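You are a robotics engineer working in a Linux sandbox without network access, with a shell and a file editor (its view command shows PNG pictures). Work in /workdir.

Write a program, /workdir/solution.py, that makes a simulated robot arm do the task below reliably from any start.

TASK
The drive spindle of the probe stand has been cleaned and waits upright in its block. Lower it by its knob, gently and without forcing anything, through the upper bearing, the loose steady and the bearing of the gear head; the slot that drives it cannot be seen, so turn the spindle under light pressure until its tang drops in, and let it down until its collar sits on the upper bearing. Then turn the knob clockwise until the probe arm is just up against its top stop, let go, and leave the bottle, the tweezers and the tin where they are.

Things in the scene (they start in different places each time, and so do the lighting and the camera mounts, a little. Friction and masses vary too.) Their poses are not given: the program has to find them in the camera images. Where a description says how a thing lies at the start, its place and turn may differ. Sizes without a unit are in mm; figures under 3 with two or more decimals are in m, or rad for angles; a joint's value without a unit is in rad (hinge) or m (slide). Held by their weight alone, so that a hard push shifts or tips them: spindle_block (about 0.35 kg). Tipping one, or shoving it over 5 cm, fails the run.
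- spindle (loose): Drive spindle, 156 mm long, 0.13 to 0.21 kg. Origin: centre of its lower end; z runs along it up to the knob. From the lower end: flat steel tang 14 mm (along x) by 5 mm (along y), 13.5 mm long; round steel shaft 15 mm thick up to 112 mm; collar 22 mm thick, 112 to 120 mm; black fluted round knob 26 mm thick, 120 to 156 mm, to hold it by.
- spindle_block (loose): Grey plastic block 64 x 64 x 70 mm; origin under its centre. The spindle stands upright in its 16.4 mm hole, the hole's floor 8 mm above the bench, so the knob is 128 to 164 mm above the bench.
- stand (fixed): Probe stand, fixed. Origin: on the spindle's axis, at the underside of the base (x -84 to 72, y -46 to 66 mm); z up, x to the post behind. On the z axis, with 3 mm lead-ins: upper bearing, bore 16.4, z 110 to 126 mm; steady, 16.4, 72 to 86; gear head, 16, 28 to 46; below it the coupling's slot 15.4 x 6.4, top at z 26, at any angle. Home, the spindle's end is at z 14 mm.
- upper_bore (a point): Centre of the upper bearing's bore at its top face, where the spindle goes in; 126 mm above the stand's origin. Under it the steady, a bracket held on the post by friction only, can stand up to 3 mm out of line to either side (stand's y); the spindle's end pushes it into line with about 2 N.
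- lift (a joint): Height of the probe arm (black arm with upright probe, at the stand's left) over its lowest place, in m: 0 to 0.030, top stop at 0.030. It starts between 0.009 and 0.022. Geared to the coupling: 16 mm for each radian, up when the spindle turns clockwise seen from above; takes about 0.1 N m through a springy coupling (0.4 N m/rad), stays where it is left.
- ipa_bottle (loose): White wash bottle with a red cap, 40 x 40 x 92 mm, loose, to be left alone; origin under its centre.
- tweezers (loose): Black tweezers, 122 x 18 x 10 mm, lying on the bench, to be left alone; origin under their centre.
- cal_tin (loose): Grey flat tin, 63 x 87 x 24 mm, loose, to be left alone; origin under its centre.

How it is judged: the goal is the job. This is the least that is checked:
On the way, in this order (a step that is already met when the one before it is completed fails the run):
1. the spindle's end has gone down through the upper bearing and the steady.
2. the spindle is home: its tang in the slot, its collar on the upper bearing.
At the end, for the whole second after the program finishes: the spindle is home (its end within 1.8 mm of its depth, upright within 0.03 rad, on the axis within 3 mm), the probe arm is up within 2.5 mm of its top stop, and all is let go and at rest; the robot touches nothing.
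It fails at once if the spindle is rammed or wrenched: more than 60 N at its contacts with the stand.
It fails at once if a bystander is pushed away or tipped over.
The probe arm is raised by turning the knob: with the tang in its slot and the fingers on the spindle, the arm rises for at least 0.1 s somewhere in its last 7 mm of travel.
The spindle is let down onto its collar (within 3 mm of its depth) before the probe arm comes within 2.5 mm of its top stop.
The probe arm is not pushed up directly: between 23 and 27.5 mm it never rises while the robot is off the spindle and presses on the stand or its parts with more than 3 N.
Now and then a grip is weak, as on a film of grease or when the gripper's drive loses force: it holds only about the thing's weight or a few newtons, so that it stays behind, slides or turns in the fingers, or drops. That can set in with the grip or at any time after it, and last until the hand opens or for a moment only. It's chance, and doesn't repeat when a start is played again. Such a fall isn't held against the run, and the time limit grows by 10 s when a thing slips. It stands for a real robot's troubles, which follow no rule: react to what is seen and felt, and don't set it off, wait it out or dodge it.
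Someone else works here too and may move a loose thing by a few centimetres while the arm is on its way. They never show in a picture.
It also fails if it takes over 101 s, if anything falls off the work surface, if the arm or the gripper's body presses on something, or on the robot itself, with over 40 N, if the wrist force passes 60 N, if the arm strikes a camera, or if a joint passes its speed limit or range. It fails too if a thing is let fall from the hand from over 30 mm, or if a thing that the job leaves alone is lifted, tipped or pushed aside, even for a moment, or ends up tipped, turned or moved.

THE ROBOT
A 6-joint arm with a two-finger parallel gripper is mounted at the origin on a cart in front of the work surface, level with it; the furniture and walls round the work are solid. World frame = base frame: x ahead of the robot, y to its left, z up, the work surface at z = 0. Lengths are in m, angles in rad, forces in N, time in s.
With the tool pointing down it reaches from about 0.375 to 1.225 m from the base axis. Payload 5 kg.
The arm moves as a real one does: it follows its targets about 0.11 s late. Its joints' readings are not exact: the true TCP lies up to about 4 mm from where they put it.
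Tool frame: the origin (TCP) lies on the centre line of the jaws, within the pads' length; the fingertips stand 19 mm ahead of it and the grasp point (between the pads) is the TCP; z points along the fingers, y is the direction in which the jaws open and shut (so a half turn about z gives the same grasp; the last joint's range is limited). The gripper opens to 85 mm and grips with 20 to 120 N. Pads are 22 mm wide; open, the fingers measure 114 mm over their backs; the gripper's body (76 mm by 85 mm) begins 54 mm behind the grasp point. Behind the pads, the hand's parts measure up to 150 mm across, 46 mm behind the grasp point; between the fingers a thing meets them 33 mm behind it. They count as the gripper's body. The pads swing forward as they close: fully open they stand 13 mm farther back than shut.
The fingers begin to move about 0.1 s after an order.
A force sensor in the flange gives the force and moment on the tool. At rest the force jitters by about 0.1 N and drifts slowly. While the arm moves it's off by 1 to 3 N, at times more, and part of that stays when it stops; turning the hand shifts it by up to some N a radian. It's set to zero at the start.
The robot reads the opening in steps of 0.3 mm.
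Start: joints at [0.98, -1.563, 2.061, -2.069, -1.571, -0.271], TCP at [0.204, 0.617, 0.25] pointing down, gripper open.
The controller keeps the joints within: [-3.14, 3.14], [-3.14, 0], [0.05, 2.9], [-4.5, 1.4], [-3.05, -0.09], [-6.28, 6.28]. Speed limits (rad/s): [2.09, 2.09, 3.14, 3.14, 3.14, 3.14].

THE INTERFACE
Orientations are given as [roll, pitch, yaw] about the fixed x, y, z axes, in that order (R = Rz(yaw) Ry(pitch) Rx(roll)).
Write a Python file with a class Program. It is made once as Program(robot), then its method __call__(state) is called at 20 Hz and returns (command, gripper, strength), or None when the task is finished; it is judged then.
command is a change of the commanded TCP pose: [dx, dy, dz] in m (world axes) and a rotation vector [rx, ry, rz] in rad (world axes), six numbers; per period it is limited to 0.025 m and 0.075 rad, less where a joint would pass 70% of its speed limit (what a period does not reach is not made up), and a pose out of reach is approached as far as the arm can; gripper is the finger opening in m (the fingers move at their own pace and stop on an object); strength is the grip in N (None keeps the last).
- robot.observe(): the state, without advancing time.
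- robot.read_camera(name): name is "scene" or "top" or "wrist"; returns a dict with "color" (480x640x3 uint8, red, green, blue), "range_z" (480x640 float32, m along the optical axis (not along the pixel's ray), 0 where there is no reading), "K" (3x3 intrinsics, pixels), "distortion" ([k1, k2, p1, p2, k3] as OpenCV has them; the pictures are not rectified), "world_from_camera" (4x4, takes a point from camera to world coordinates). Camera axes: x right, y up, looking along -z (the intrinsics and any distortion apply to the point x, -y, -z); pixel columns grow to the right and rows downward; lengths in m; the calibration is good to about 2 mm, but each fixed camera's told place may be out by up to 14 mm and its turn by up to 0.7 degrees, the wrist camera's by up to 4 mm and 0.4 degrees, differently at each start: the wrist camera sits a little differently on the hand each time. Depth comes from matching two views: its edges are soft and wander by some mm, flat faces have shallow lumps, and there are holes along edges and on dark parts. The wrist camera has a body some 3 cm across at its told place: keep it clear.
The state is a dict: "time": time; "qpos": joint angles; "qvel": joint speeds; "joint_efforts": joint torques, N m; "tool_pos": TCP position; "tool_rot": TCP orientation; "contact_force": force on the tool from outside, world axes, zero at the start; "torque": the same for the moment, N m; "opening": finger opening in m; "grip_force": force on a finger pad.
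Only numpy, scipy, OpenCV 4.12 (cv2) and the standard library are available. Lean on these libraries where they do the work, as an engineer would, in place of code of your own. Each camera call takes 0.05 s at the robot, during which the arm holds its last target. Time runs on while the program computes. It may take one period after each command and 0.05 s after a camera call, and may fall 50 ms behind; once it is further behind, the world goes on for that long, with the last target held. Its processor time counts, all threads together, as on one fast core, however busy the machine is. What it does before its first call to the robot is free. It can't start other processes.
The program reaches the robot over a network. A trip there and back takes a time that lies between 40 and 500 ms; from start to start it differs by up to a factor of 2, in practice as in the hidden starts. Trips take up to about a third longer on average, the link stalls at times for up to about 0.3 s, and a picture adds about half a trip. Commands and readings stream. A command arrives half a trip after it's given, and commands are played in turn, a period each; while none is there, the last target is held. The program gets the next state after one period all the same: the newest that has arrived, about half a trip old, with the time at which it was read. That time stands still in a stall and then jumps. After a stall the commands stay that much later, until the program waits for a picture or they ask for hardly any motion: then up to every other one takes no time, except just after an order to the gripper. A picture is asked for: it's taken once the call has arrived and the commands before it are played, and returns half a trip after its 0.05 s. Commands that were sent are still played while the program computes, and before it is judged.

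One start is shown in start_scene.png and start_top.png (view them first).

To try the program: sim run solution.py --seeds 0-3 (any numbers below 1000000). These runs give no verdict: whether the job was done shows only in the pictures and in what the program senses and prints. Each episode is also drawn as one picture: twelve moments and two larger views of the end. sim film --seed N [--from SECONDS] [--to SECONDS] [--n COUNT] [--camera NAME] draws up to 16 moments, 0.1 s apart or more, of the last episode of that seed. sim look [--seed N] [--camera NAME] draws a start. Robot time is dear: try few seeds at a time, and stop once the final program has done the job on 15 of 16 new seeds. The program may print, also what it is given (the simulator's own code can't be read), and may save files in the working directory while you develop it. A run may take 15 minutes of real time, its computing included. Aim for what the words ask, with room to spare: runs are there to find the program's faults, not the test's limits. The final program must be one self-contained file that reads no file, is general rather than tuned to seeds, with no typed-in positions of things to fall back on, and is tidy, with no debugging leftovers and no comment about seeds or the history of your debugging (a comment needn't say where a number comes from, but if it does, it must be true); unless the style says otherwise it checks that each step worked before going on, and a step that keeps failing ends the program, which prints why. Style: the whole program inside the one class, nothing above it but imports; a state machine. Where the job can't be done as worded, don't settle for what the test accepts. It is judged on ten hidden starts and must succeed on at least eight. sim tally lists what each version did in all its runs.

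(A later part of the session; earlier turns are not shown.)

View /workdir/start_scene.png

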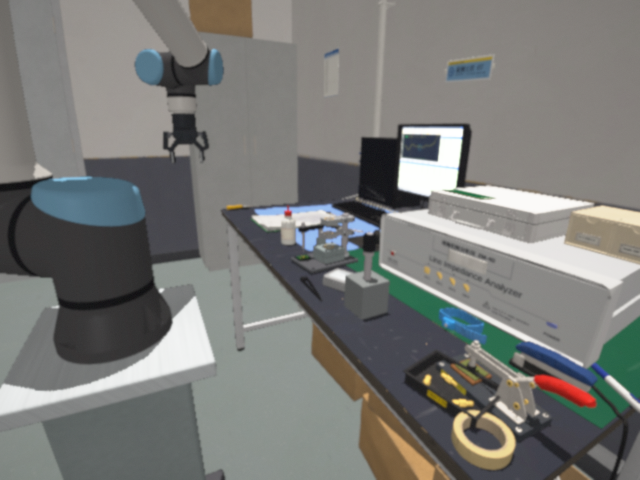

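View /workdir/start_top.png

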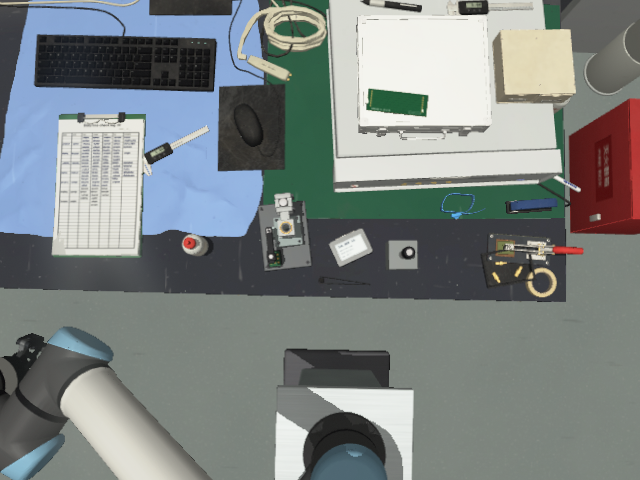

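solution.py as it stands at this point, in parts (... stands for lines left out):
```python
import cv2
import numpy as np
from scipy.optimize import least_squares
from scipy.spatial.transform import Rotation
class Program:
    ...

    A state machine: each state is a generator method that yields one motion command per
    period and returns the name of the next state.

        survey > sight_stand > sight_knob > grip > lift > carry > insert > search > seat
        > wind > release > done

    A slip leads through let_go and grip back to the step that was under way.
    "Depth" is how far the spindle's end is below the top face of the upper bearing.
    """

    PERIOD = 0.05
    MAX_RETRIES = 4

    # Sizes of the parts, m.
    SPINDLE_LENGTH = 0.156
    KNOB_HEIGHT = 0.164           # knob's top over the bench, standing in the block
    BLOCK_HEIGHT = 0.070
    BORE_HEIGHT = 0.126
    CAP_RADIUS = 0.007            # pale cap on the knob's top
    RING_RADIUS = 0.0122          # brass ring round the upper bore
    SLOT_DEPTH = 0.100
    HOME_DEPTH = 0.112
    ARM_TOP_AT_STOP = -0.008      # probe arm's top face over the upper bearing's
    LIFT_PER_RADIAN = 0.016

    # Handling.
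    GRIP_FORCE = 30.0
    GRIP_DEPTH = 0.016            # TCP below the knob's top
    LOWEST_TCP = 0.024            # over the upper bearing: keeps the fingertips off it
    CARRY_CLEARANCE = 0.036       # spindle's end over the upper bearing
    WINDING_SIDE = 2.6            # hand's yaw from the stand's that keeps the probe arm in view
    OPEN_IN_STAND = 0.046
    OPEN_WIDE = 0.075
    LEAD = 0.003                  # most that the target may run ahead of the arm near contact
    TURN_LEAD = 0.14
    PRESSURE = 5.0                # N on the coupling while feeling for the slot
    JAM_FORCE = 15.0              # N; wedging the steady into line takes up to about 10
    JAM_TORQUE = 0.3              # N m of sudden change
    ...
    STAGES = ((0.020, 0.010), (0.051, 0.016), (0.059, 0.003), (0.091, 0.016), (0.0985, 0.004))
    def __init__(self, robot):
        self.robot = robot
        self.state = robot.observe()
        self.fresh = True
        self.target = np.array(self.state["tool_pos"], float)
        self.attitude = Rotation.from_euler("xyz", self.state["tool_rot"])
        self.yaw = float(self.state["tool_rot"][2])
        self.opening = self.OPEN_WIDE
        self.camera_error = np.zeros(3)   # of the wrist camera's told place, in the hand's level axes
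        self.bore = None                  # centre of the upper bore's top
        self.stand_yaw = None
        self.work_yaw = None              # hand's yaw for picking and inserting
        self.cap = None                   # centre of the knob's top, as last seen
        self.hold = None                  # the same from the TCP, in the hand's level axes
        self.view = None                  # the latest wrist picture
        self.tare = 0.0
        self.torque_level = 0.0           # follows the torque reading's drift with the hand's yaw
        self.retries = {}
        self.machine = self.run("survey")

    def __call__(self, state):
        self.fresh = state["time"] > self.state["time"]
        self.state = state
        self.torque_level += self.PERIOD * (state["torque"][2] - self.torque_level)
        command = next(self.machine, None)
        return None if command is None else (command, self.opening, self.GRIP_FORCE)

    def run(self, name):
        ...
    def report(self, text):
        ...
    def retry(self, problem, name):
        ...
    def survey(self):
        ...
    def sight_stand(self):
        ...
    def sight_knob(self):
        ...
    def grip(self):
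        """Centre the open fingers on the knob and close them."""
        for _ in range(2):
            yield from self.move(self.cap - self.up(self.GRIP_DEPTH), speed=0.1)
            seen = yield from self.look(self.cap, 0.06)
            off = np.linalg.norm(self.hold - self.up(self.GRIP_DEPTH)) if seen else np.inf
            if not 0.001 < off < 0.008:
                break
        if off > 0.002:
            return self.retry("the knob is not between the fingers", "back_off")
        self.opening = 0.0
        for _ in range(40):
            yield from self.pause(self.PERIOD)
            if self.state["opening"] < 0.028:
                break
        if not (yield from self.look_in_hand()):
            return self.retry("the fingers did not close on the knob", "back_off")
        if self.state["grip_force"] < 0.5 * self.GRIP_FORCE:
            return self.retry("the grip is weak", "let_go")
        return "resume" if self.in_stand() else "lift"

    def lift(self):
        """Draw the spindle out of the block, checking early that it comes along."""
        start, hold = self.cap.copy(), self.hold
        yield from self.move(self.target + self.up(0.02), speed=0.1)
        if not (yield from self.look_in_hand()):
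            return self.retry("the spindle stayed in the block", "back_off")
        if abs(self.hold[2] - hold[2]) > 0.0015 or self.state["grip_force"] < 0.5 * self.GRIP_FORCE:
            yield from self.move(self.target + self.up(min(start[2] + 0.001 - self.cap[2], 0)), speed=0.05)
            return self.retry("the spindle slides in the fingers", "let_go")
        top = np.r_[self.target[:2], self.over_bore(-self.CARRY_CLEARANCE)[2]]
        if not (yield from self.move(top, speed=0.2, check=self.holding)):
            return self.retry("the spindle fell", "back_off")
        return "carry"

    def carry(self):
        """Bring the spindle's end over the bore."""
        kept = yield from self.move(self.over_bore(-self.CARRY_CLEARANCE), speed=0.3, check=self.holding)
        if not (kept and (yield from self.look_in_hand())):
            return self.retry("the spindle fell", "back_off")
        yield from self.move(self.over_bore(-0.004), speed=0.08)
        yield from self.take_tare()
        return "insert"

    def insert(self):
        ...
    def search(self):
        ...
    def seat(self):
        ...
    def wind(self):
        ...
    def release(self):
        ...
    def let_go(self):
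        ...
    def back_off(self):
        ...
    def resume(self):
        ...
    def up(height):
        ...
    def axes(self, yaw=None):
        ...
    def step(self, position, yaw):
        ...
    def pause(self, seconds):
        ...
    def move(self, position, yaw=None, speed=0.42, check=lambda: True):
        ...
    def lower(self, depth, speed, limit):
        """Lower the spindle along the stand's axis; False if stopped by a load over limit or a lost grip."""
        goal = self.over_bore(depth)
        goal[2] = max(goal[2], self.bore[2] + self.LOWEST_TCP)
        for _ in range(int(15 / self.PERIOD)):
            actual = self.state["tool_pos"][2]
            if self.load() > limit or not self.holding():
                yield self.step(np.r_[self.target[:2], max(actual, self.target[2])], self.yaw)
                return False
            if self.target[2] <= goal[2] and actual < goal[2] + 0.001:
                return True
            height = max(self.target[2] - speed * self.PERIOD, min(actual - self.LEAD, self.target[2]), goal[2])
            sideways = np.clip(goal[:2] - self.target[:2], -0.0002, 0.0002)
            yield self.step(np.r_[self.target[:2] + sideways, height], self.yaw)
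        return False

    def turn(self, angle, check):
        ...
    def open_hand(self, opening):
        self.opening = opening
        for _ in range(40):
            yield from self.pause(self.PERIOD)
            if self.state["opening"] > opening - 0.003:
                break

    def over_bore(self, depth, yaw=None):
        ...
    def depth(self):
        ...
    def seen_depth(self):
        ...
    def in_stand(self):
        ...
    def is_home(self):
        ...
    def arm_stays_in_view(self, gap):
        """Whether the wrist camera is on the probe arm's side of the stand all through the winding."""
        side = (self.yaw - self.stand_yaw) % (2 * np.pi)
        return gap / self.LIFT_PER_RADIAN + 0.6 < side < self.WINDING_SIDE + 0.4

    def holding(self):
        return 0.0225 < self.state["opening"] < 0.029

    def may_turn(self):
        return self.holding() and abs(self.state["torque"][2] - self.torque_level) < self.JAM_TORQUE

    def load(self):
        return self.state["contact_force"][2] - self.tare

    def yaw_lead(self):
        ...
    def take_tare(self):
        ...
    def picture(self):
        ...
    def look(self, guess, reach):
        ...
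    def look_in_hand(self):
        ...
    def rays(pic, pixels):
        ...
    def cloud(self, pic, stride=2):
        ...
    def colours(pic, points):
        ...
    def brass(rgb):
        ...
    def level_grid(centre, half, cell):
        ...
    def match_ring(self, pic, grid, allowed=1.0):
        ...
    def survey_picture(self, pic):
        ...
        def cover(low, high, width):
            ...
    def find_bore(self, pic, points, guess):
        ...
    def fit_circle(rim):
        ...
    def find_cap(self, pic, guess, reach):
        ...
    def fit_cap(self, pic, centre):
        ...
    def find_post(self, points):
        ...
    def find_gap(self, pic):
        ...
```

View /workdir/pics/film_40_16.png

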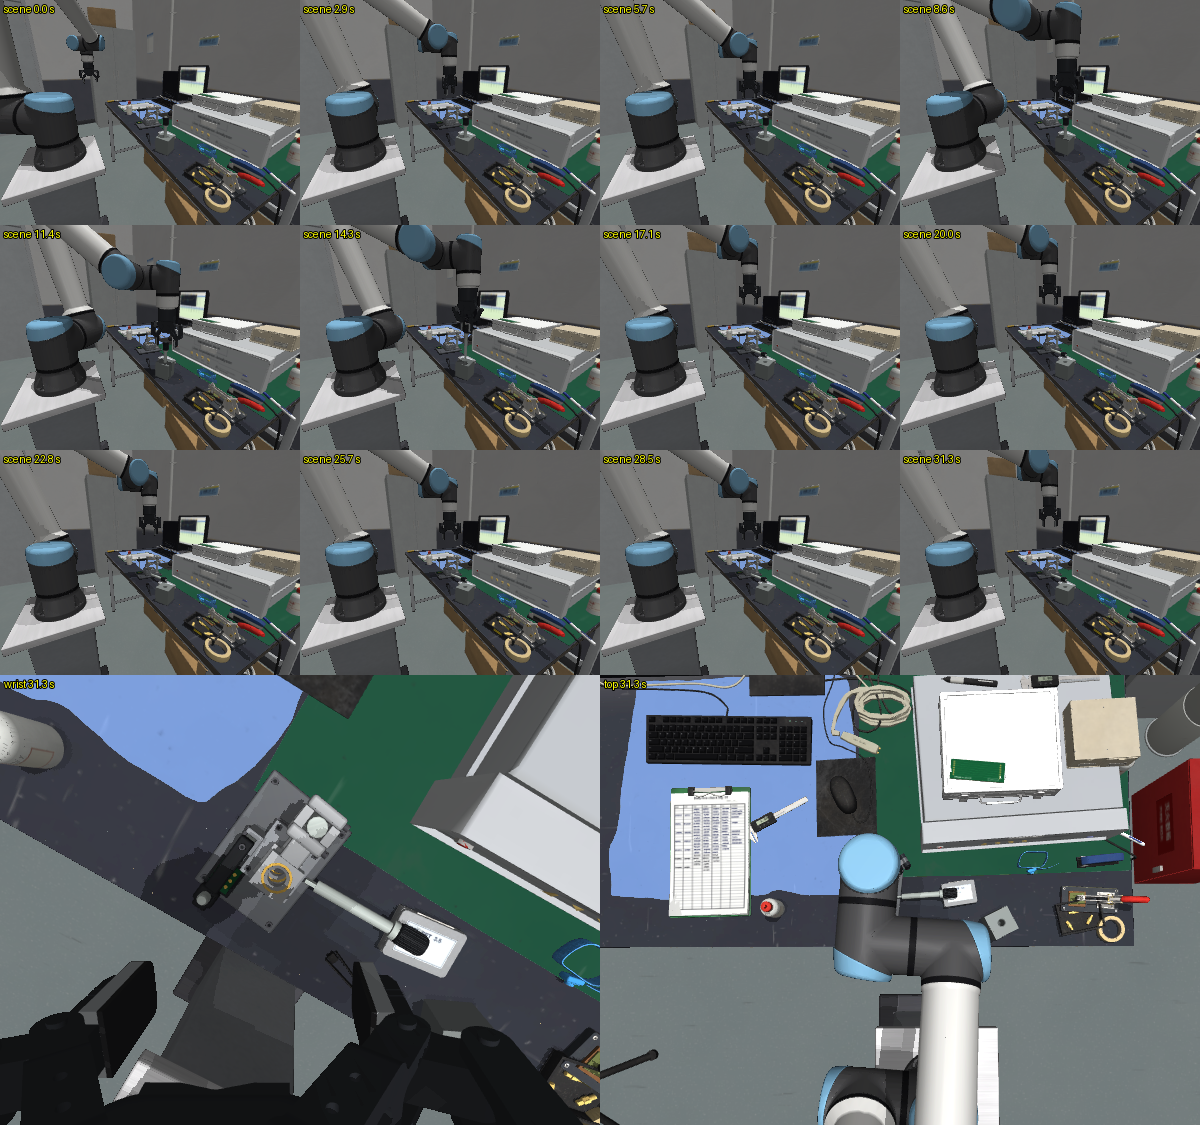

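```bash
cd /workdir; python3 - <<'E'
s=open('solution.py').read()
def r(a,b,n=1):
    global s
    assert s.count(a)==n,a
    s=s.replace(a,b)
r("    GRIP_FORCE = 30.0\n","    GRIP_FORCE = 30.0\n    FULL_GRIP_FORCE = 120.0\n")
r("        self.opening = self.OPEN_WIDE\n","        self.opening, self.strength = self.OPEN_WIDE, self.GRIP_FORCE\n")
r("(command, self.opening, self.GRIP_FORCE)","(command, self.opening, self.strength)")
r("        self.opening = opening\n","        self.opening, self.strength = opening, self.GRIP_FORCE\n")
r('self.state["grip_force"] < 0.5 * self.GRIP_FORCE',"self.grip_is_weak()",2)
r("check=self.holding","check=self.keep_hold",2)
r("if self.load() > limit or not self.holding():","if self.load() > limit or not self.keep_hold():")
r("    def may_turn(self):",'''    def grip_is_weak(self):
        return self.state["grip_force"] < 0.5 * self.GRIP_FORCE

    def keep_hold(self):
        """Squeeze harder if the grip sags while the spindle hangs in it; False once it is lost."""
        if self.holding() and self.grip_is_weak() and self.strength < self.FULL_GRIP_FORCE:
            self.report("the grip sags: squeezing harder")
            self.strength = self.FULL_GRIP_FORCE
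        return self.holding()

    def may_turn(self):''')
r("    A slip leads through let_go and grip back to the step that was under way.\n","    A slip leads through let_go (or back_off), grip and resume back to the step under way.\n    A spindle that has fallen over is not picked up: the program then ends and says so.\n")
open('solution.py','w').write(s)
E
mk(){ (cat solution.py dev/wrap.py dev/inj.py; echo "$2") > dev/$1.py; }
mk fa "SHIFT=np.array([0,0,0]);FAULTS=[('search',3,.0262,999)]"
sim run dev/fa.py --seeds 14; sed -n 1,420p solution.py
```

```text
seed 14: ran (65.85 s)
  peaks (forces smoothed over 0.04 s; joint_speed as a share of its limit): {'wrist_N': 4.3, 'joint_speed': 0.42}
  printed:
      0.0 s  survey
      0.0 s  sight_stand
      6.6 s  sight_knob
      9.7 s  grip
     12.4 s  lift
     14.5 s  carry
     18.3 s  insert
     34.7 s  search
       INJECT ('search', 3, 0.0262, 999)
     41.7 s  trying again: the spindle slips while feeling for the slot
     41.7 s  let_go
     43.3 s  grip
     45.0 s  resume
     45.6 s  insert
     46.3 s  search
     55.4 s  seat
     58.2 s  home, depth 111.6 mm
     58.2 s  wind
     60.6 s  probe arm 2.9 mm under its stop
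     61.8 s  probe arm -0.4 mm under its stop
     61.8 s  release
     64.4 s  depth 112.1 mm, probe arm -0.5 mm under its stop
     64.4 s  done
    log 99732 cam [-0.00056034  0.00037738  0.        ] bore [0.57832156 0.13383923 0.13053371] 0.25055544430978155
seed 14 drawn, picture: /workdir/pics/film_41_14.png
1 run
import cv2
import numpy as np
from scipy.optimize import least_squares
from scipy.spatial.transform import Rotation


class Program:
    """Puts the drive spindle into the probe stand and winds the probe arm up to its stop.

    A state machine: each state is a generator method that yields one motion command per
    period and returns the name of the next state.

        survey > sight_stand > sight_knob > grip > lift > carry > insert > search > seat
        > wind > release > done

    A slip leads through let_go (or back_off), grip and resume back to the step under way.
    A spindle that has fallen over is not picked up: the program then ends and says so.
    "Depth" is how far the spindle's end is below the top face of the upper bearing.
    """

    PERIOD = 0.05
    MAX_RETRIES = 4

    # Sizes of the parts, m.
    SPINDLE_LENGTH = 0.156
    KNOB_HEIGHT = 0.164           # knob's top over the bench, standing in the block
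    BLOCK_HEIGHT = 0.070
    BORE_HEIGHT = 0.126
    CAP_RADIUS = 0.007            # pale cap on the knob's top
    RING_RADIUS = 0.0122          # brass ring round the upper bore
    SLOT_DEPTH = 0.100
    HOME_DEPTH = 0.112
    ARM_TOP_AT_STOP = -0.008      # probe arm's top face over the upper bearing's
    LIFT_PER_RADIAN = 0.016

    # Handling.
    GRIP_FORCE = 30.0
    FULL_GRIP_FORCE = 120.0
    GRIP_DEPTH = 0.016            # TCP below the knob's top
    LOWEST_TCP = 0.024            # over the upper bearing: keeps the fingertips off it
    CARRY_CLEARANCE = 0.036       # spindle's end over the upper bearing
    WINDING_SIDE = 2.6            # hand's yaw from the stand's that keeps the probe arm in view
    OPEN_IN_STAND = 0.046
    OPEN_WIDE = 0.075
    LEAD = 0.003                  # most that the target may run ahead of the arm near contact
    TURN_LEAD = 0.14
    PRESSURE = 5.0                # N on the coupling while feeling for the slot
    JAM_FORCE = 15.0              # N; wedging the steady into line takes up to about 10
    JAM_TORQUE = 0.3              # N m of sudden change
    # Stages of the descent as (depth, speed): slow where the shaft's shoulder meets a lead-in.
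    STAGES = ((0.020, 0.010), (0.051, 0.016), (0.059, 0.003), (0.091, 0.016), (0.0985, 0.004))

    def __init__(self, robot):
        self.robot = robot
        self.state = robot.observe()
        self.fresh = True
        self.target = np.array(self.state["tool_pos"], float)
        self.attitude = Rotation.from_euler("xyz", self.state["tool_rot"])
        self.yaw = float(self.state["tool_rot"][2])
        self.opening, self.strength = self.OPEN_WIDE, self.GRIP_FORCE
        self.camera_error = np.zeros(3)   # of the wrist camera's told place, in the hand's level axes
        self.bore = None                  # centre of the upper bore's top
        self.stand_yaw = None
        self.work_yaw = None              # hand's yaw for picking and inserting
        self.cap = None                   # centre of the knob's top, as last seen
        self.hold = None                  # the same from the TCP, in the hand's level axes
        self.view = None                  # the latest wrist picture
        self.tare = 0.0
        self.torque_level = 0.0           # follows the torque reading's drift with the hand's yaw
        self.retries = {}
        self.machine = self.run("survey")

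    def __call__(self, state):
        self.fresh = state["time"] > self.state["time"]
        self.state = state
        self.torque_level += self.PERIOD * (state["torque"][2] - self.torque_level)
        command = next(self.machine, None)
        return None if command is None else (command, self.opening, self.strength)

    def run(self, name):
        while name not in ("done", "failed"):
            self.report(name)
            name = yield from getattr(self, name)()
        self.report(name)

    def report(self, text):
        print(f"{self.state['time']:5.1f} s  {text}")

    def retry(self, problem, name):
        """The state to go on with after a problem: name, or failed if the problem keeps coming."""
        self.retries[problem] = self.retries.get(problem, 0) + 1
        if self.retries[problem] > self.MAX_RETRIES:
            self.report(f"giving up: {problem}")
            return "failed"
        self.report(f"trying again: {problem}")
        return name

    # ---------------------------------------------------------------- states

    def survey(self):
        """Find the stand and the spindle roughly, from above."""
        yield from self.pause(self.PERIOD)
        self.bore, self.cap = self.survey_picture(self.robot.read_camera("top"))
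        if self.bore is None or self.cap is None:
            return self.retry("the top camera does not show both stand and spindle", "survey")
        self.work_yaw = np.arctan2(self.bore[1], self.bore[0]) + 0.3
        return "sight_stand"

    def sight_stand(self):
        """See the bore with the hand at two yaws; the difference gives the camera's mounting error."""
        self.camera_error = np.zeros(3)
        first_yaw = self.work_yaw + np.pi / 2
        yield from self.move(self.bore + self.up(0.10), first_yaw)
        seen = []
        for yaw in (first_yaw, self.work_yaw):
            yield from self.move(self.bore + self.up(0.06), yaw)
            pic = yield from self.picture()
            points = self.cloud(pic)
            centre = self.find_bore(pic, points, self.bore)
            if centre is None:
                return self.retry("the upper bore is not seen", "sight_stand")
            self.bore = centre
            seen.append(centre)
        self.stand_yaw = self.find_post(points)
        spread = (self.axes(first_yaw) - self.axes(self.work_yaw))[:2, :2]
        error = np.r_[np.linalg.solve(spread, (seen[0] - seen[1])[:2]), 0]
        if self.stand_yaw is None or np.linalg.norm(error) > 0.012:
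            return self.retry("the views of the stand do not agree", "sight_stand")
        self.camera_error = error
        self.bore = seen[1] - self.axes() @ error
        yield from self.move(self.bore + self.up(0.10))
        return "sight_knob"

    def sight_knob(self):
        """Come down over the knob in steps, looking at each: it may have been moved."""
        for height in (0.08, 0.045):
            yield from self.move(self.cap + self.up(height), self.work_yaw)
            if not (yield from self.look(self.cap, 0.09)):
                yield from self.move(self.target + self.up(0.08))
                if not (yield from self.look(self.cap, 0.15)):
                    return self.retry("no upright knob is seen", "sight_knob")
        if np.linalg.norm((self.cap - self.target)[:2]) > 0.004:
            return self.retry("the knob has moved", "sight_knob")
        return "grip"

    def grip(self):
        """Centre the open fingers on the knob and close them."""
        for _ in range(2):
            yield from self.move(self.cap - self.up(self.GRIP_DEPTH), speed=0.1)
            seen = yield from self.look(self.cap, 0.06)
            off = np.linalg.norm(self.hold - self.up(self.GRIP_DEPTH)) if seen else np.inf
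            if not 0.001 < off < 0.008:
                break
        if off > 0.002:
            return self.retry("the knob is not between the fingers", "back_off")
        self.opening = 0.0
        for _ in range(40):
            yield from self.pause(self.PERIOD)
            if self.state["opening"] < 0.028:
                break
        if not (yield from self.look_in_hand()):
            return self.retry("the fingers did not close on the knob", "back_off")
        if self.grip_is_weak():
            return self.retry("the grip is weak", "let_go")
        return "resume" if self.in_stand() else "lift"

    def lift(self):
        """Draw the spindle out of the block, checking early that it comes along."""
        start, hold = self.cap.copy(), self.hold
        yield from self.move(self.target + self.up(0.02), speed=0.1)
        if not (yield from self.look_in_hand()):
            return self.retry("the spindle stayed in the block", "back_off")
        if abs(self.hold[2] - hold[2]) > 0.0015 or self.grip_is_weak():
            yield from self.move(self.target + self.up(min(start[2] + 0.001 - self.cap[2], 0)), speed=0.05)
            return self.retry("the spindle slides in the fingers", "let_go")
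        top = np.r_[self.target[:2], self.over_bore(-self.CARRY_CLEARANCE)[2]]
        if not (yield from self.move(top, speed=0.2, check=self.keep_hold)):
            return self.retry("the spindle fell", "back_off")
        return "carry"

    def carry(self):
        """Bring the spindle's end over the bore."""
        kept = yield from self.move(self.over_bore(-self.CARRY_CLEARANCE), speed=0.3, check=self.keep_hold)
        if not (kept and (yield from self.look_in_hand())):
            return self.retry("the spindle fell", "back_off")
        yield from self.move(self.over_bore(-0.004), speed=0.08)
        yield from self.take_tare()
        return "insert"

    def insert(self):
        """Lower the spindle through the bearings in stages, to just above the coupling."""
        for goal, speed in self.STAGES:
            if goal < self.depth():
                continue
            hold, reached = self.hold, self.seen_depth()
            free = yield from self.lower(goal, speed, self.JAM_FORCE)
            if not (yield from self.look_in_hand()):
                return self.retry("the spindle slid out of the fingers", "let_go")
            if abs(self.hold[2] - hold[2]) > 0.0015:
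                # Letting go is safe only if the spindle stood still, so that something bears it.
                borne = self.hold[2] > hold[2] and self.seen_depth() - reached < 0.001
                return self.retry("the spindle moves in the fingers", "let_go" if borne else "insert")
            if not free and self.depth() < self.SLOT_DEPTH - 0.002:
                yield from self.move(self.over_bore(self.depth() - 0.005), speed=0.03)
                yield from self.take_tare()
                return self.retry("the spindle catches on the way down", "insert")
        if abs(self.hold[2] - self.GRIP_DEPTH) > 0.003:
            return self.retry("the knob is no longer in the middle of the pads", "let_go")
        return "search"

    def search(self):
        """Turn under light pressure until the tang drops in.

        The turn is anticlockwise, so that it cannot wind the probe arm up before the spindle is home.
        """
        yield from self.take_tare()
        start_yaw, hold = self.yaw, self.hold
        depth, dropped = self.depth(), self.SLOT_DEPTH + 0.0025
        for _ in range(int(20 / self.PERIOD)):
            if depth > dropped or not self.may_turn() or self.yaw - start_yaw > np.pi + 0.5:
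                break
            yaw, load = self.yaw, self.load()
            if self.fresh:
                depth += 0.0002 * np.clip(self.PRESSURE - load, -10, self.PRESSURE) * self.PERIOD
                if load > 0.5 * self.PRESSURE and self.yaw_lead() < self.TURN_LEAD:
                    yaw += 0.36 * self.PERIOD
            yield self.step(self.over_bore(depth, yaw), yaw)
        if not (yield from self.look_in_hand()) or abs(self.hold[2] - hold[2]) > 0.001:
            return self.retry("the spindle slips while feeling for the slot", "let_go")
        if depth <= dropped:
            return self.retry("the tang does not find the slot", "let_go")
        return "seat"

    def seat(self):
        """Let the spindle down until its collar sits on the upper bearing."""
        if (yield from self.lower(self.HOME_DEPTH - 0.0015, 0.008, self.JAM_FORCE)):
            yield from self.lower(self.HOME_DEPTH + 0.002, 0.0015, 3.0)
        if not (yield from self.look_in_hand()) or not self.is_home():
            return self.retry("the collar does not reach the bearing", "let_go")
        self.report(f"home, depth {self.seen_depth() * 1000:.1f} mm")
        return "wind"

    def wind(self):
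        """Turn clockwise by what the probe arm is seen to lack, until it is lightly against its stop."""
        gap = self.find_gap(self.view)
        if gap is None or not self.arm_stays_in_view(gap):
            return self.retry("the hand would hide the probe arm", "let_go")
        taut, idle = False, 0.0
        while idle < 0.7:
            angle = max(gap, 0) / self.LIFT_PER_RADIAN + 0.1
            yield from self.turn(-angle, self.may_turn)
            if not (yield from self.look_in_hand()) or not self.is_home():
                break
            before, gap = gap, self.find_gap(self.view)
            if gap is None:
                break
            self.report(f"probe arm {gap * 1000:.1f} mm under its stop")
            rose = before - gap > 0.0006
            if gap < 0.0008 and (taut or not rose):
                return "release"
            taut, idle = rose, idle + angle - (before - gap) / self.LIFT_PER_RADIAN
        return self.retry("the probe arm does not follow the knob", "let_go")

    def release(self):
        """Unwind the springy coupling, let go, move clear and check the result."""
        yield from self.turn(0.38, self.holding)
        yield from self.open_hand(self.OPEN_IN_STAND)
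        yield from self.move(self.target + self.up(0.05), speed=0.1)
        seen = yield from self.look(self.cap, 0.03)
        gap = self.find_gap(self.view)
        if not seen or gap is None or gap > 0.001 or not self.is_home():
            return self.retry("the final check fails", "let_go")
        self.report(f"depth {self.seen_depth() * 1000:.1f} mm, probe arm {gap * 1000:.1f} mm under its stop")
        return "done"

    def let_go(self):
        """Open the hand on a spindle that is supported, and turn the hand for a new grip."""
        yield from self.open_hand(self.OPEN_IN_STAND)
        if not (yield from self.look(self.cap, 0.13)):
            return "back_off"
        if self.in_stand():
            yaw = self.stand_yaw + self.WINDING_SIDE if self.is_home() else self.work_yaw
            yield from self.move(np.r_[self.cap[:2], max(self.target[2], self.cap[2] - self.GRIP_DEPTH)], yaw)
        return "grip"

    def back_off(self):
        """Open the hand and rise, to look for the spindle afresh."""
        yield from self.open_hand(self.OPEN_WIDE)
        yield from self.move(np.r_[self.target[:2], max(self.target[2], self.KNOB_HEIGHT + 0.1)], speed=0.2)
        self.cap = np.r_[self.target[:2], self.KNOB_HEIGHT]
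        return "sight_knob"

    def resume(self):
        """Go on from wherever in the stand the spindle has been gripped again."""
        if self.is_home():
            return "wind"
        yield from self.move(self.over_bore(self.depth() - 0.0015), speed=0.03)
        yield from self.take_tare()
        return "seat" if self.depth() > self.SLOT_DEPTH + 0.001 else "insert"

    # ---------------------------------------------------------------- motion

    @staticmethod
    def up(height):
        return np.array([0.0, 0.0, height])

    def axes(self, yaw=None):
        """The hand's level axes: the world's, turned by the hand's yaw."""
        return Rotation.from_euler("z", self.yaw if yaw is None else yaw).as_matrix()

    def step(self, position, yaw):
        """The command that takes the target to this position and yaw, pointing down."""
        attitude = Rotation.from_euler("xyz", [np.pi, 0, yaw])
        command = np.r_[position - self.target, (attitude * self.attitude.inv()).as_rotvec()]
        self.target, self.attitude, self.yaw = position, attitude, yaw
        return command

    def pause(self, seconds):
        for _ in range(round(seconds / self.PERIOD)):
            yield np.zeros(6)

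    def move(self, position, yaw=None, speed=0.42, check=lambda: True):
        """Smooth straight move at this peak speed; False if it was cut short because check failed."""
        start, start_yaw = self.target, self.yaw
        way, turn = position - start, 0.0 if yaw is None else yaw - start_yaw
        length = np.linalg.norm(way)
        seconds = np.pi / 2 * max(length / speed, abs(turn) / 1.35, np.sqrt(2 * length))
        count = int(seconds / self.PERIOD) + 2
        for share in 0.5 - 0.5 * np.cos(np.pi * np.arange(1, count + 1) / count):
            if not check():
                return False
            yield self.step(start + share * way, start_yaw + share * turn)
        return True

    def lower(self, depth, speed, limit):
        """Lower the spindle along the stand's axis; False if stopped by a load over limit or a lost grip."""
        goal = self.over_bore(depth)
        goal[2] = max(goal[2], self.bore[2] + self.LOWEST_TCP)
        for _ in range(int(15 / self.PERIOD)):
            actual = self.state["tool_pos"][2]
            if self.load() > limit or not self.keep_hold():
                yield self.step(np.r_[self.target[:2], max(actual, self.target[2])], self.yaw)
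                return False
            if self.target[2] <= goal[2] and actual < goal[2] + 0.001:
                return True
            height = max(self.target[2] - speed * self.PERIOD, min(actual - self.LEAD, self.target[2]), goal[2])
            sideways = np.clip(goal[:2] - self.target[:2], -0.0002, 0.0002)
            yield self.step(np.r_[self.target[:2] + sideways, height], self.yaw)
        return False

    def turn(self, angle, check):
        """Turn the spindle about the stand's axis for as long as check holds."""
        start, height = self.yaw, self.target[2]
        count = int(abs(angle) / (0.45 * self.PERIOD)) + 1
        for yaw in np.linspace(start, start + angle, count + 1)[1:]:
            if not check():
                return
            yield self.step(np.r_[self.over_bore(0, yaw)[:2], height], yaw)

    def open_hand(self, opening):
        self.opening, self.strength = opening, self.GRIP_FORCE
        for _ in range(40):
            yield from self.pause(self.PERIOD)
            if self.state["opening"] > opening - 0.003:
                break

    def over_bore(self, depth, yaw=None):
        """TCP position that puts the held spindle on the stand's axis at this depth."""
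        return self.bore + self.up(self.SPINDLE_LENGTH - depth) - self.axes(yaw) @ self.hold

    # ---------------------------------------------------------------- sensing

    def depth(self):
        """Depth that the present target asks for."""
        return self.over_bore(0)[2] - self.target[2]

    def seen_depth(self):
        return self.bore[2] + self.SPINDLE_LENGTH - self.cap[2]

    def in_stand(self):
        return np.linalg.norm((self.cap - self.bore)[:2]) < 0.015

    def is_home(self):
        return self.in_stand() and abs(self.seen_depth() - self.HOME_DEPTH) < 0.0012

    def arm_stays_in_view(self, gap):
        """Whether the wrist camera is on the probe arm's side of the stand all through the winding."""
        side = (self.yaw - self.stand_yaw) % (2 * np.pi)
        return gap / self.LIFT_PER_RADIAN + 0.6 < side < self.WINDING_SIDE + 0.4

    def holding(self):
        return 0.0225 < self.state["opening"] < 0.029

    def grip_is_weak(self):
        return self.state["grip_force"] < 0.5 * self.GRIP_FORCE

    def keep_hold(self):
        """Squeeze harder if the grip sags while the spindle hangs in it; False once it is lost."""
        if self.holding() and self.grip_is_weak() and self.strength < self.FULL_GRIP_FORCE:
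            self.report("the grip sags: squeezing harder")
            self.strength = self.FULL_GRIP_FORCE
        return self.holding()

    def may_turn(self):
        return self.holding() and abs(self.state["torque"][2] - self.torque_level) < self.JAM_TORQUE

    def load(self):
        return self.state["contact_force"][2] - self.tare

    def yaw_lead(self):
        return (self.yaw - self.state["tool_rot"][2] + np.pi) % (2 * np.pi) - np.pi

    def take_tare(self):
        yield from self.pause(0.25)
        readings = []
        for _ in range(5):
            yield from self.pause(self.PERIOD)
            readings.append(self.state["contact_force"][2])
        self.tare = np.median(readings)
```

```bash
cd /workdir; python3 - <<'E'
s=open('solution.py').read()
def r(a,b,n=1):
    global s
    assert s.count(a)==n,a
    s=s.replace(a,b)
r("slow where the shaft's shoulder meets a lead-in.","slow through the steady and into the gear head.")
r("(0.051, 0.016), (0.059, 0.003)","(0.039, 0.016), (0.059, 0.004)")
r("""                # Letting go is safe only if the spindle stood still, so that something bears it.
                borne = self.hold[2] > hold[2] and self.seen_depth() - reached < 0.001
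""","""                # Letting go is safe only if the spindle stood still, borne by something inside the stand.
                borne = self.hold[2] > hold[2] and 0.03 < self.seen_depth() < reached + 0.001
""")
open('solution.py','w').write(s)
E
sim run solution.py --seeds 200-207 > r1.txt; grep -vE "s  (survey|sight_stand|sight_knob|grip|lift|carry|insert|search|seat|wind|release|resume|let_go)$|printed" r1.txt
```

```text
seed 200: ran (61.14 s, 0.05 s of it while the program computed)
  peaks (forces smoothed over 0.04 s; joint_speed as a share of its limit): {'wrist_N': 9.19, 'joint_speed': 0.47}
     13.7 s  trying again: the spindle slides in the fingers
     53.7 s  home, depth 112.1 mm
     56.0 s  probe arm 1.9 mm under its stop
     57.0 s  probe arm -0.1 mm under its stop
     59.7 s  depth 112.0 mm, probe arm -0.2 mm under its stop
     59.7 s  done
seed 201: ran (58.52 s)
  peaks (forces smoothed over 0.04 s; joint_speed as a share of its limit): {'wrist_N': 9.81, 'joint_speed': 0.48}
     49.6 s  home, depth 112.2 mm
     53.0 s  probe arm 3.1 mm under its stop
     54.3 s  probe arm -0.1 mm under its stop
     57.1 s  depth 112.1 mm, probe arm -0.2 mm under its stop
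     57.1 s  done
seed 202: ran (55.52 s, 0.05 s of it while the program computed)
  peaks (forces smoothed over 0.04 s; joint_speed as a share of its limit): {'wrist_N': 4.68, 'joint_speed': 0.46}
     43.7 s  home, depth 112.2 mm
     43.7 s  trying again: the hand would hide the probe arm
     50.6 s  probe arm 2.3 mm under its stop
     51.6 s  probe arm -0.2 mm under its stop
     54.1 s  depth 112.0 mm, probe arm -0.1 mm under its stop
     54.1 s  done
seed 203: ran (58.82 s)
  peaks (forces smoothed over 0.04 s; joint_speed as a share of its limit): {'wrist_N': 4.18, 'joint_speed': 0.47}
     15.0 s  the grip sags: squeezing harder
     34.8 s  trying again: the knob is no longer in the middle of the pads
     51.5 s  home, depth 112.1 mm
     53.8 s  probe arm 2.4 mm under its stop
     54.8 s  probe arm -0.2 mm under its stop
     57.4 s  depth 112.1 mm, probe arm -0.5 mm under its stop
     57.4 s  done
seed 204: ran (56.84 s, 0.05 s of it while the program computed)
  peaks (forces smoothed over 0.04 s; joint_speed as a share of its limit): {'wrist_N': 7.69, 'joint_speed': 0.45}
     48.7 s  home, depth 112.3 mm
     51.8 s  probe arm 2.7 mm under its stop
     52.9 s  probe arm 0.1 mm under its stop
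     55.5 s  depth 112.3 mm, probe arm -0.0 mm under its stop
     55.5 s  done
seed 205: ran (55.17 s, 0.05 s of it while the program computed)
  peaks (forces smoothed over 0.04 s; joint_speed as a share of its limit): {'wrist_N': 3.99, 'joint_speed': 0.41}
     47.4 s  home, depth 112.1 mm
     49.7 s  probe arm 3.6 mm under its stop
     51.1 s  probe arm -0.0 mm under its stop
     53.7 s  depth 112.1 mm, probe arm -0.1 mm under its stop
     53.7 s  done
seed 206: ran (54.28 s, 0.05 s of it while the program computed)
  peaks (forces smoothed over 0.04 s; joint_speed as a share of its limit): {'wrist_N': 8.92, 'joint_speed': 0.43}
     46.4 s  home, depth 111.9 mm
     49.3 s  probe arm 2.1 mm under its stop
     50.3 s  probe arm -0.1 mm under its stop
     52.9 s  depth 111.6 mm, probe arm -0.3 mm under its stop
     52.9 s  done
seed 207: ran (57.61 s, 0.06 s of it while the program computed)
  peaks (forces smoothed over 0.04 s; joint_speed as a share of its limit): {'wrist_N': 4.32, 'joint_speed': 0.45}
     49.6 s  home, depth 112.3 mm
     52.3 s  probe arm 2.9 mm under its stop
     53.5 s  probe arm -0.3 mm under its stop
     56.2 s  depth 112.0 mm, probe arm -0.6 mm under its stop
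     56.2 s  done
seed 200 drawn, picture: /workdir/pics/film_49_200.png
seed 201 drawn, picture: /workdir/pics/film_49_201.png
seed 202 drawn, picture: /workdir/pics/film_49_202.png
seed 203 drawn, picture: /workdir/pics/film_49_203.png
seed 204 drawn, picture: /workdir/pics/film_49_204.png
seed 205 drawn, picture: /workdir/pics/film_49_205.png
seed 206 drawn, picture: /workdir/pics/film_49_206.png
seed 207 drawn, picture: /workdir/pics/film_49_207.png
8 run
```

```bash
cd /workdir; sim run solution.py --seeds 208-215 > r2.txt; grep -vE "s  (survey|sight_stand|sight_knob|grip|lift|carry|insert|search|seat|wind|release|resume|let_go)$|printed" r2.txt; python3 -c "
import cv2,numpy as np,glob
fs=sorted(glob.glob('pics/film_*_2[01][0-9].png'),key=lambda f:f[-7:])
im=[cv2.resize(cv2.imread(f)[675:],None,fx=.42,fy=.42,interpolation=cv2.INTER_AREA) for f in fs];print(len(im))
cv2.imwrite('m.png',np.vstack([np.hstack(im[i:i+4]) for i in range(0,16,4)]))"
```

View /workdir/m.png

```text
seed 208: ran (64.7 s, 0.08 s of it while the program computed)
  peaks (forces smoothed over 0.04 s; joint_speed as a share of its limit): {'wrist_N': 4.34, 'joint_speed': 0.52}
     49.1 s  home, depth 112.0 mm
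     52.2 s  probe arm 11.0 mm under its stop
     52.2 s  trying again: the probe arm does not follow the knob
     59.4 s  probe arm 1.9 mm under its stop
     60.5 s  probe arm -0.0 mm under its stop
     63.2 s  depth 112.0 mm, probe arm -0.1 mm under its stop
     63.2 s  done
seed 209: ran (62.13 s, 0.05 s of it while the program computed)
  peaks (forces smoothed over 0.04 s; joint_speed as a share of its limit): {'wrist_N': 4.03, 'joint_speed': 0.46}
     13.6 s  trying again: the spindle slides in the fingers
     16.3 s  trying again: the grip is weak
     18.7 s  trying again: the grip is weak
     53.9 s  home, depth 112.0 mm
     56.8 s  probe arm 3.5 mm under its stop
     58.1 s  probe arm 0.0 mm under its stop
     60.7 s  depth 112.0 mm, probe arm -0.1 mm under its stop
     60.7 s  done
seed 210: ran (58.67 s)
  peaks (forces smoothed over 0.04 s; joint_speed as a share of its limit): {'wrist_N': 4.6, 'joint_speed': 0.52}
     46.3 s  home, depth 112.4 mm
     46.3 s  trying again: the hand would hide the probe arm
     53.3 s  probe arm 2.4 mm under its stop
     54.5 s  probe arm -0.2 mm under its stop
     57.2 s  depth 112.2 mm, probe arm -0.4 mm under its stop
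     57.2 s  done
seed 211: ran (58.12 s, 0.07 s of it while the program computed)
  peaks (forces smoothed over 0.04 s; joint_speed as a share of its limit): {'wrist_N': 4.14, 'joint_speed': 0.43}
     50.2 s  home, depth 112.1 mm
     52.8 s  probe arm 3.1 mm under its stop
     54.0 s  probe arm -0.1 mm under its stop
     56.7 s  depth 111.9 mm, probe arm 0.0 mm under its stop
     56.7 s  done
seed 212: ran (62.03 s, 0.07 s of it while the program computed)
  peaks (forces smoothed over 0.04 s; joint_speed as a share of its limit): {'wrist_N': 3.65, 'joint_speed': 0.45}
     15.0 s  the grip sags: squeezing harder
     34.5 s  trying again: the knob is no longer in the middle of the pads
     49.5 s  home, depth 111.9 mm
     49.5 s  trying again: the hand would hide the probe arm
     55.9 s  probe arm 3.3 mm under its stop
     57.0 s  probe arm 1.7 mm under its stop
     58.1 s  probe arm 0.0 mm under its stop
     60.6 s  depth 112.1 mm, probe arm 0.1 mm under its stop
     60.6 s  done
seed 213: ran (54.76 s, 0.07 s of it while the program computed)
  peaks (forces smoothed over 0.04 s; joint_speed as a share of its limit): {'wrist_N': 3.76, 'joint_speed': 0.46}
     46.9 s  home, depth 111.8 mm
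     49.7 s  probe arm 2.3 mm under its stop
     50.8 s  probe arm -0.1 mm under its stop
     53.4 s  depth 111.7 mm, probe arm -0.1 mm under its stop
     53.4 s  done
seed 214: ran (66.17 s, 0.09 s of it while the program computed)
  peaks (forces smoothed over 0.04 s; joint_speed as a share of its limit): {'wrist_N': 8.45, 'joint_speed': 0.45}
     11.9 s  trying again: the grip is weak
     14.3 s  trying again: the grip is weak
     33.1 s  trying again: the spindle moves in the fingers
     34.3 s  trying again: the spindle moves in the fingers
     58.8 s  home, depth 112.3 mm
     61.2 s  probe arm 1.9 mm under its stop
     62.2 s  probe arm 0.1 mm under its stop
     64.8 s  depth 112.1 mm, probe arm 0.2 mm under its stop
     64.8 s  done
seed 215: ran (57.88 s, 0.07 s of it while the program computed)
  peaks (forces smoothed over 0.04 s; joint_speed as a share of its limit): {'wrist_N': 5.13, 'joint_speed': 0.43}
     50.0 s  home, depth 112.3 mm
     52.6 s  probe arm 3.6 mm under its stop
     53.8 s  probe arm -0.0 mm under its stop
     56.5 s  depth 112.2 mm, probe arm 0.0 mm under its stop
     56.5 s  done
seed 208 drawn, picture: /workdir/pics/film_57_208.png
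seed 209 drawn, picture: /workdir/pics/film_57_209.png
seed 210 drawn, picture: /workdir/pics/film_57_210.png
seed 211 drawn, picture: /workdir/pics/film_57_211.png
seed 212 drawn, picture: /workdir/pics/film_57_212.png
seed 213 drawn, picture: /workdir/pics/film_57_213.png
seed 214 drawn, picture: /workdir/pics/film_57_214.png
seed 215 drawn, picture: /workdir/pics/film_57_215.png
8 run
16
```

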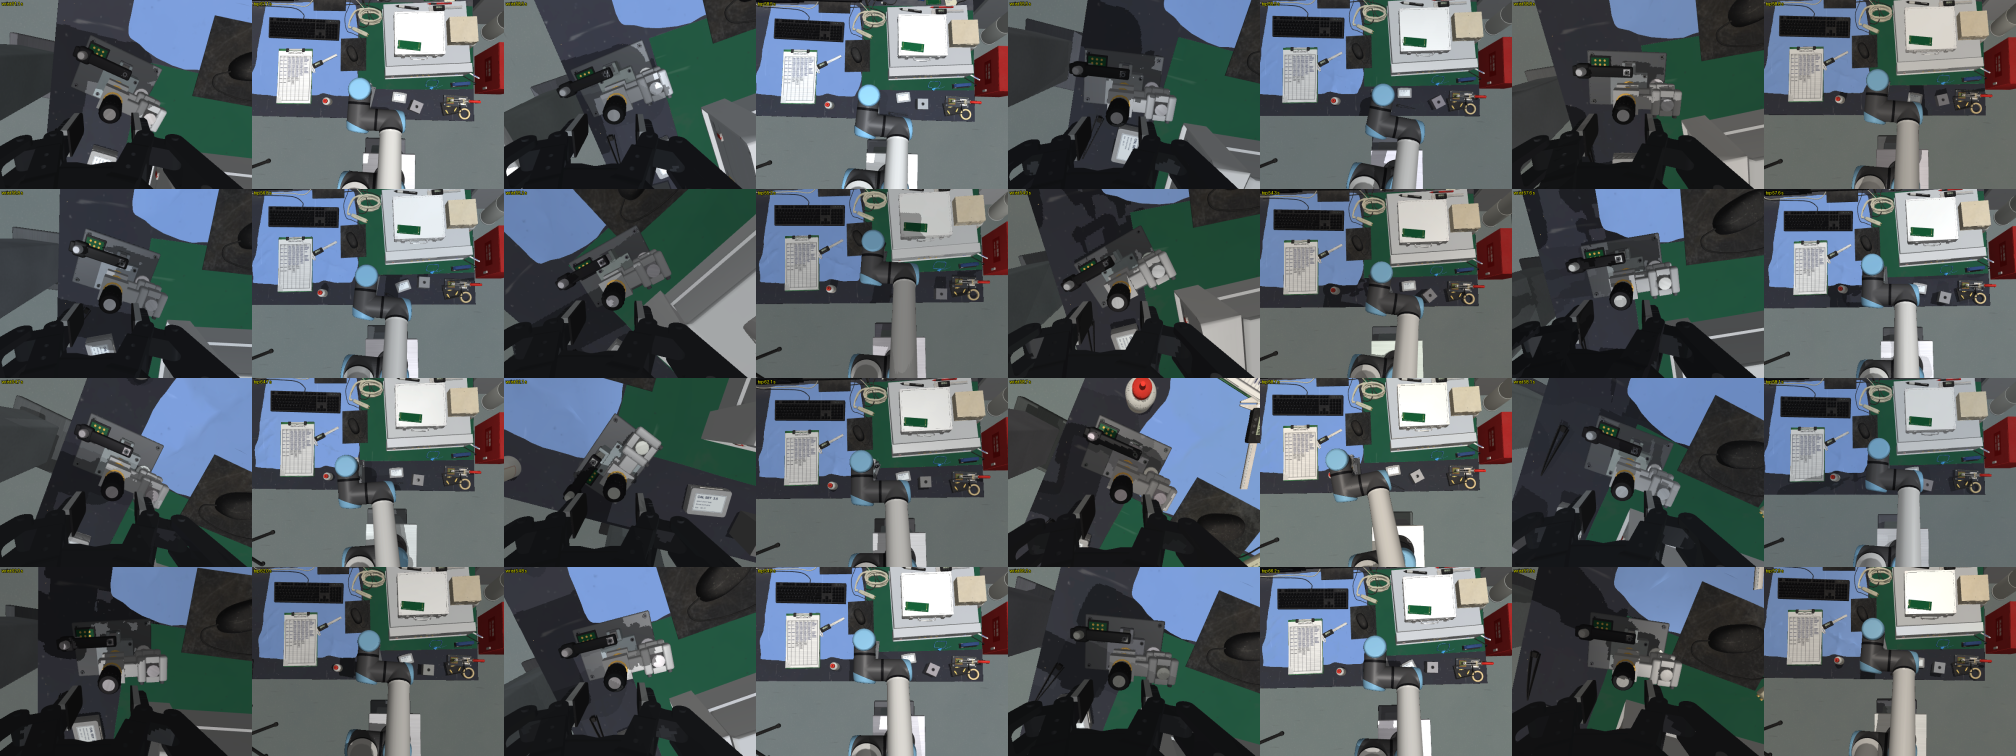

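```bash
cd /workdir; sim tally | tail -20; rm -f m.png m2.png m3.png b.txt dev/*.pkl; grep -nE "dbg|pickle|open\(|seed" solution.py; sed -n '420,470p' solution.py
```

```text
versions 1-1: 1 runs
version 2, dev/e1.py: 1 runs, on seeds 1; peak wrist force 2 N, highest fall 0 mm, largest shift of a thing to be left alone 0 mm
version 3, dev/e2.py: 1 runs, on seeds 2; peak wrist force 8 N, highest fall 0 mm, largest shift of a thing to be left alone 0 mm
version 4, dev/t.py: 4 runs, on seeds 3-6; peak wrist force 5 N, highest fall 0 mm, largest shift of a thing to be left alone 0 mm
version 5, dev/t.py: 8 runs, on seeds 7-14; peak wrist force 14 N, highest fall 0 mm, largest shift of a thing to be left alone 0 mm
version 6, dev/e3.py: 20 runs, on seeds 100-119; peak wrist force 0 N, highest fall 0 mm, largest shift of a thing to be left alone 0 mm
version 7, dev/fa.py: 1 runs, on seeds 15; peak wrist force 4 N, highest fall 0 mm, largest shift of a thing to be left alone 0 mm
version 8, dev/fb.py: 1 runs, on seeds 13; peak wrist force 7 N, highest fall 16 mm, largest shift of a thing to be left alone 0 mm
version 9, dev/fc.py: 1 runs, on seeds 9; peak wrist force 9 N, highest fall 0 mm, largest shift of a thing to be left alone 0 mm
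version 10, dev/fa.py: 1 runs, on seeds 9; peak wrist force 10 N, highest fall 0 mm, largest shift of a thing to be left alone 0 mm
version 11, dev/fb.py: 1 runs, on seeds 16; peak wrist force 3 N, highest fall 84 mm, largest shift of a thing to be left alone 0 mm
version 12, dev/fa.py: 1 runs, on seeds 14; peak wrist force 4 N, highest fall 0 mm, largest shift of a thing to be left alone 0 mm
version 13, solution.py as it stands: 16 runs, on seeds 200-215; peak wrist force 10 N, highest fall 0 mm, largest shift of a thing to be left alone 0 mm

    def picture(self):
        """A wrist picture with the arm at rest, its pose corrected for the camera's mounting error."""
        yield from self.pause(0.25)
        self.view = dict(self.robot.read_camera("wrist"))
        self.view["world_from_camera"] = pose = np.array(self.view["world_from_camera"])
        pose[:3, 3] -= self.axes() @ self.camera_error
        yield from self.pause(self.PERIOD)
        return self.view

    def look(self, guess, reach):
        """Update cap and hold from a new picture; False if the knob is not within reach of guess."""
        cap = self.find_cap((yield from self.picture()), guess, reach)
        if cap is None:
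            return False
        self.cap, self.hold = cap, self.axes().T @ (cap - self.state["tool_pos"])
        return True

    def look_in_hand(self):
        """Measure anew how the spindle sits in the fingers; False if they have lost it."""
        seen = yield from self.look(self.target, 0.045)
        if self.holding() and not seen:
            self.report("the knob is felt but not seen")
            self.cap = self.state["tool_pos"] + self.axes() @ self.hold
        return self.holding()

    # ---------------------------------------------------------------- vision

    @staticmethod
    def rays(pic, pixels):
        """World directions through the pixels, scaled to 1 m along the optical axis."""
        flat = cv2.undistortPoints(np.asarray(pixels, np.float32).reshape(-1, 1, 2), pic["K"],
                                   np.asarray(pic["distortion"], float)).reshape(-1, 2)
        local = np.column_stack([flat[:, 0], -flat[:, 1], -np.ones(len(flat))])
        return local @ pic["world_from_camera"][:3, :3].T

    def cloud(self, pic, stride=2):
        """World points of the depth picture."""
        rows, cols = np.nonzero(pic["range_z"][::stride, ::stride] > 0)
        rows, cols = rows * stride, cols * stride
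        rays = self.rays(pic, np.column_stack([cols, rows]))
        return pic["world_from_camera"][:3, 3] + rays * pic["range_z"][rows, cols, None]

    @staticmethod
    def colours(pic, points):
        """Colours that the picture shows at a (rows, columns, 3) array of world points."""
        pose = pic["world_from_camera"]
        local = (points - pose[:3, 3]) @ pose[:3, :3]
        flat = local[..., :2] * [1, -1] / -local[..., 2:]
        k1, k2 = pic["distortion"][:2]
        r2 = (flat ** 2).sum(-1, keepdims=True)
```

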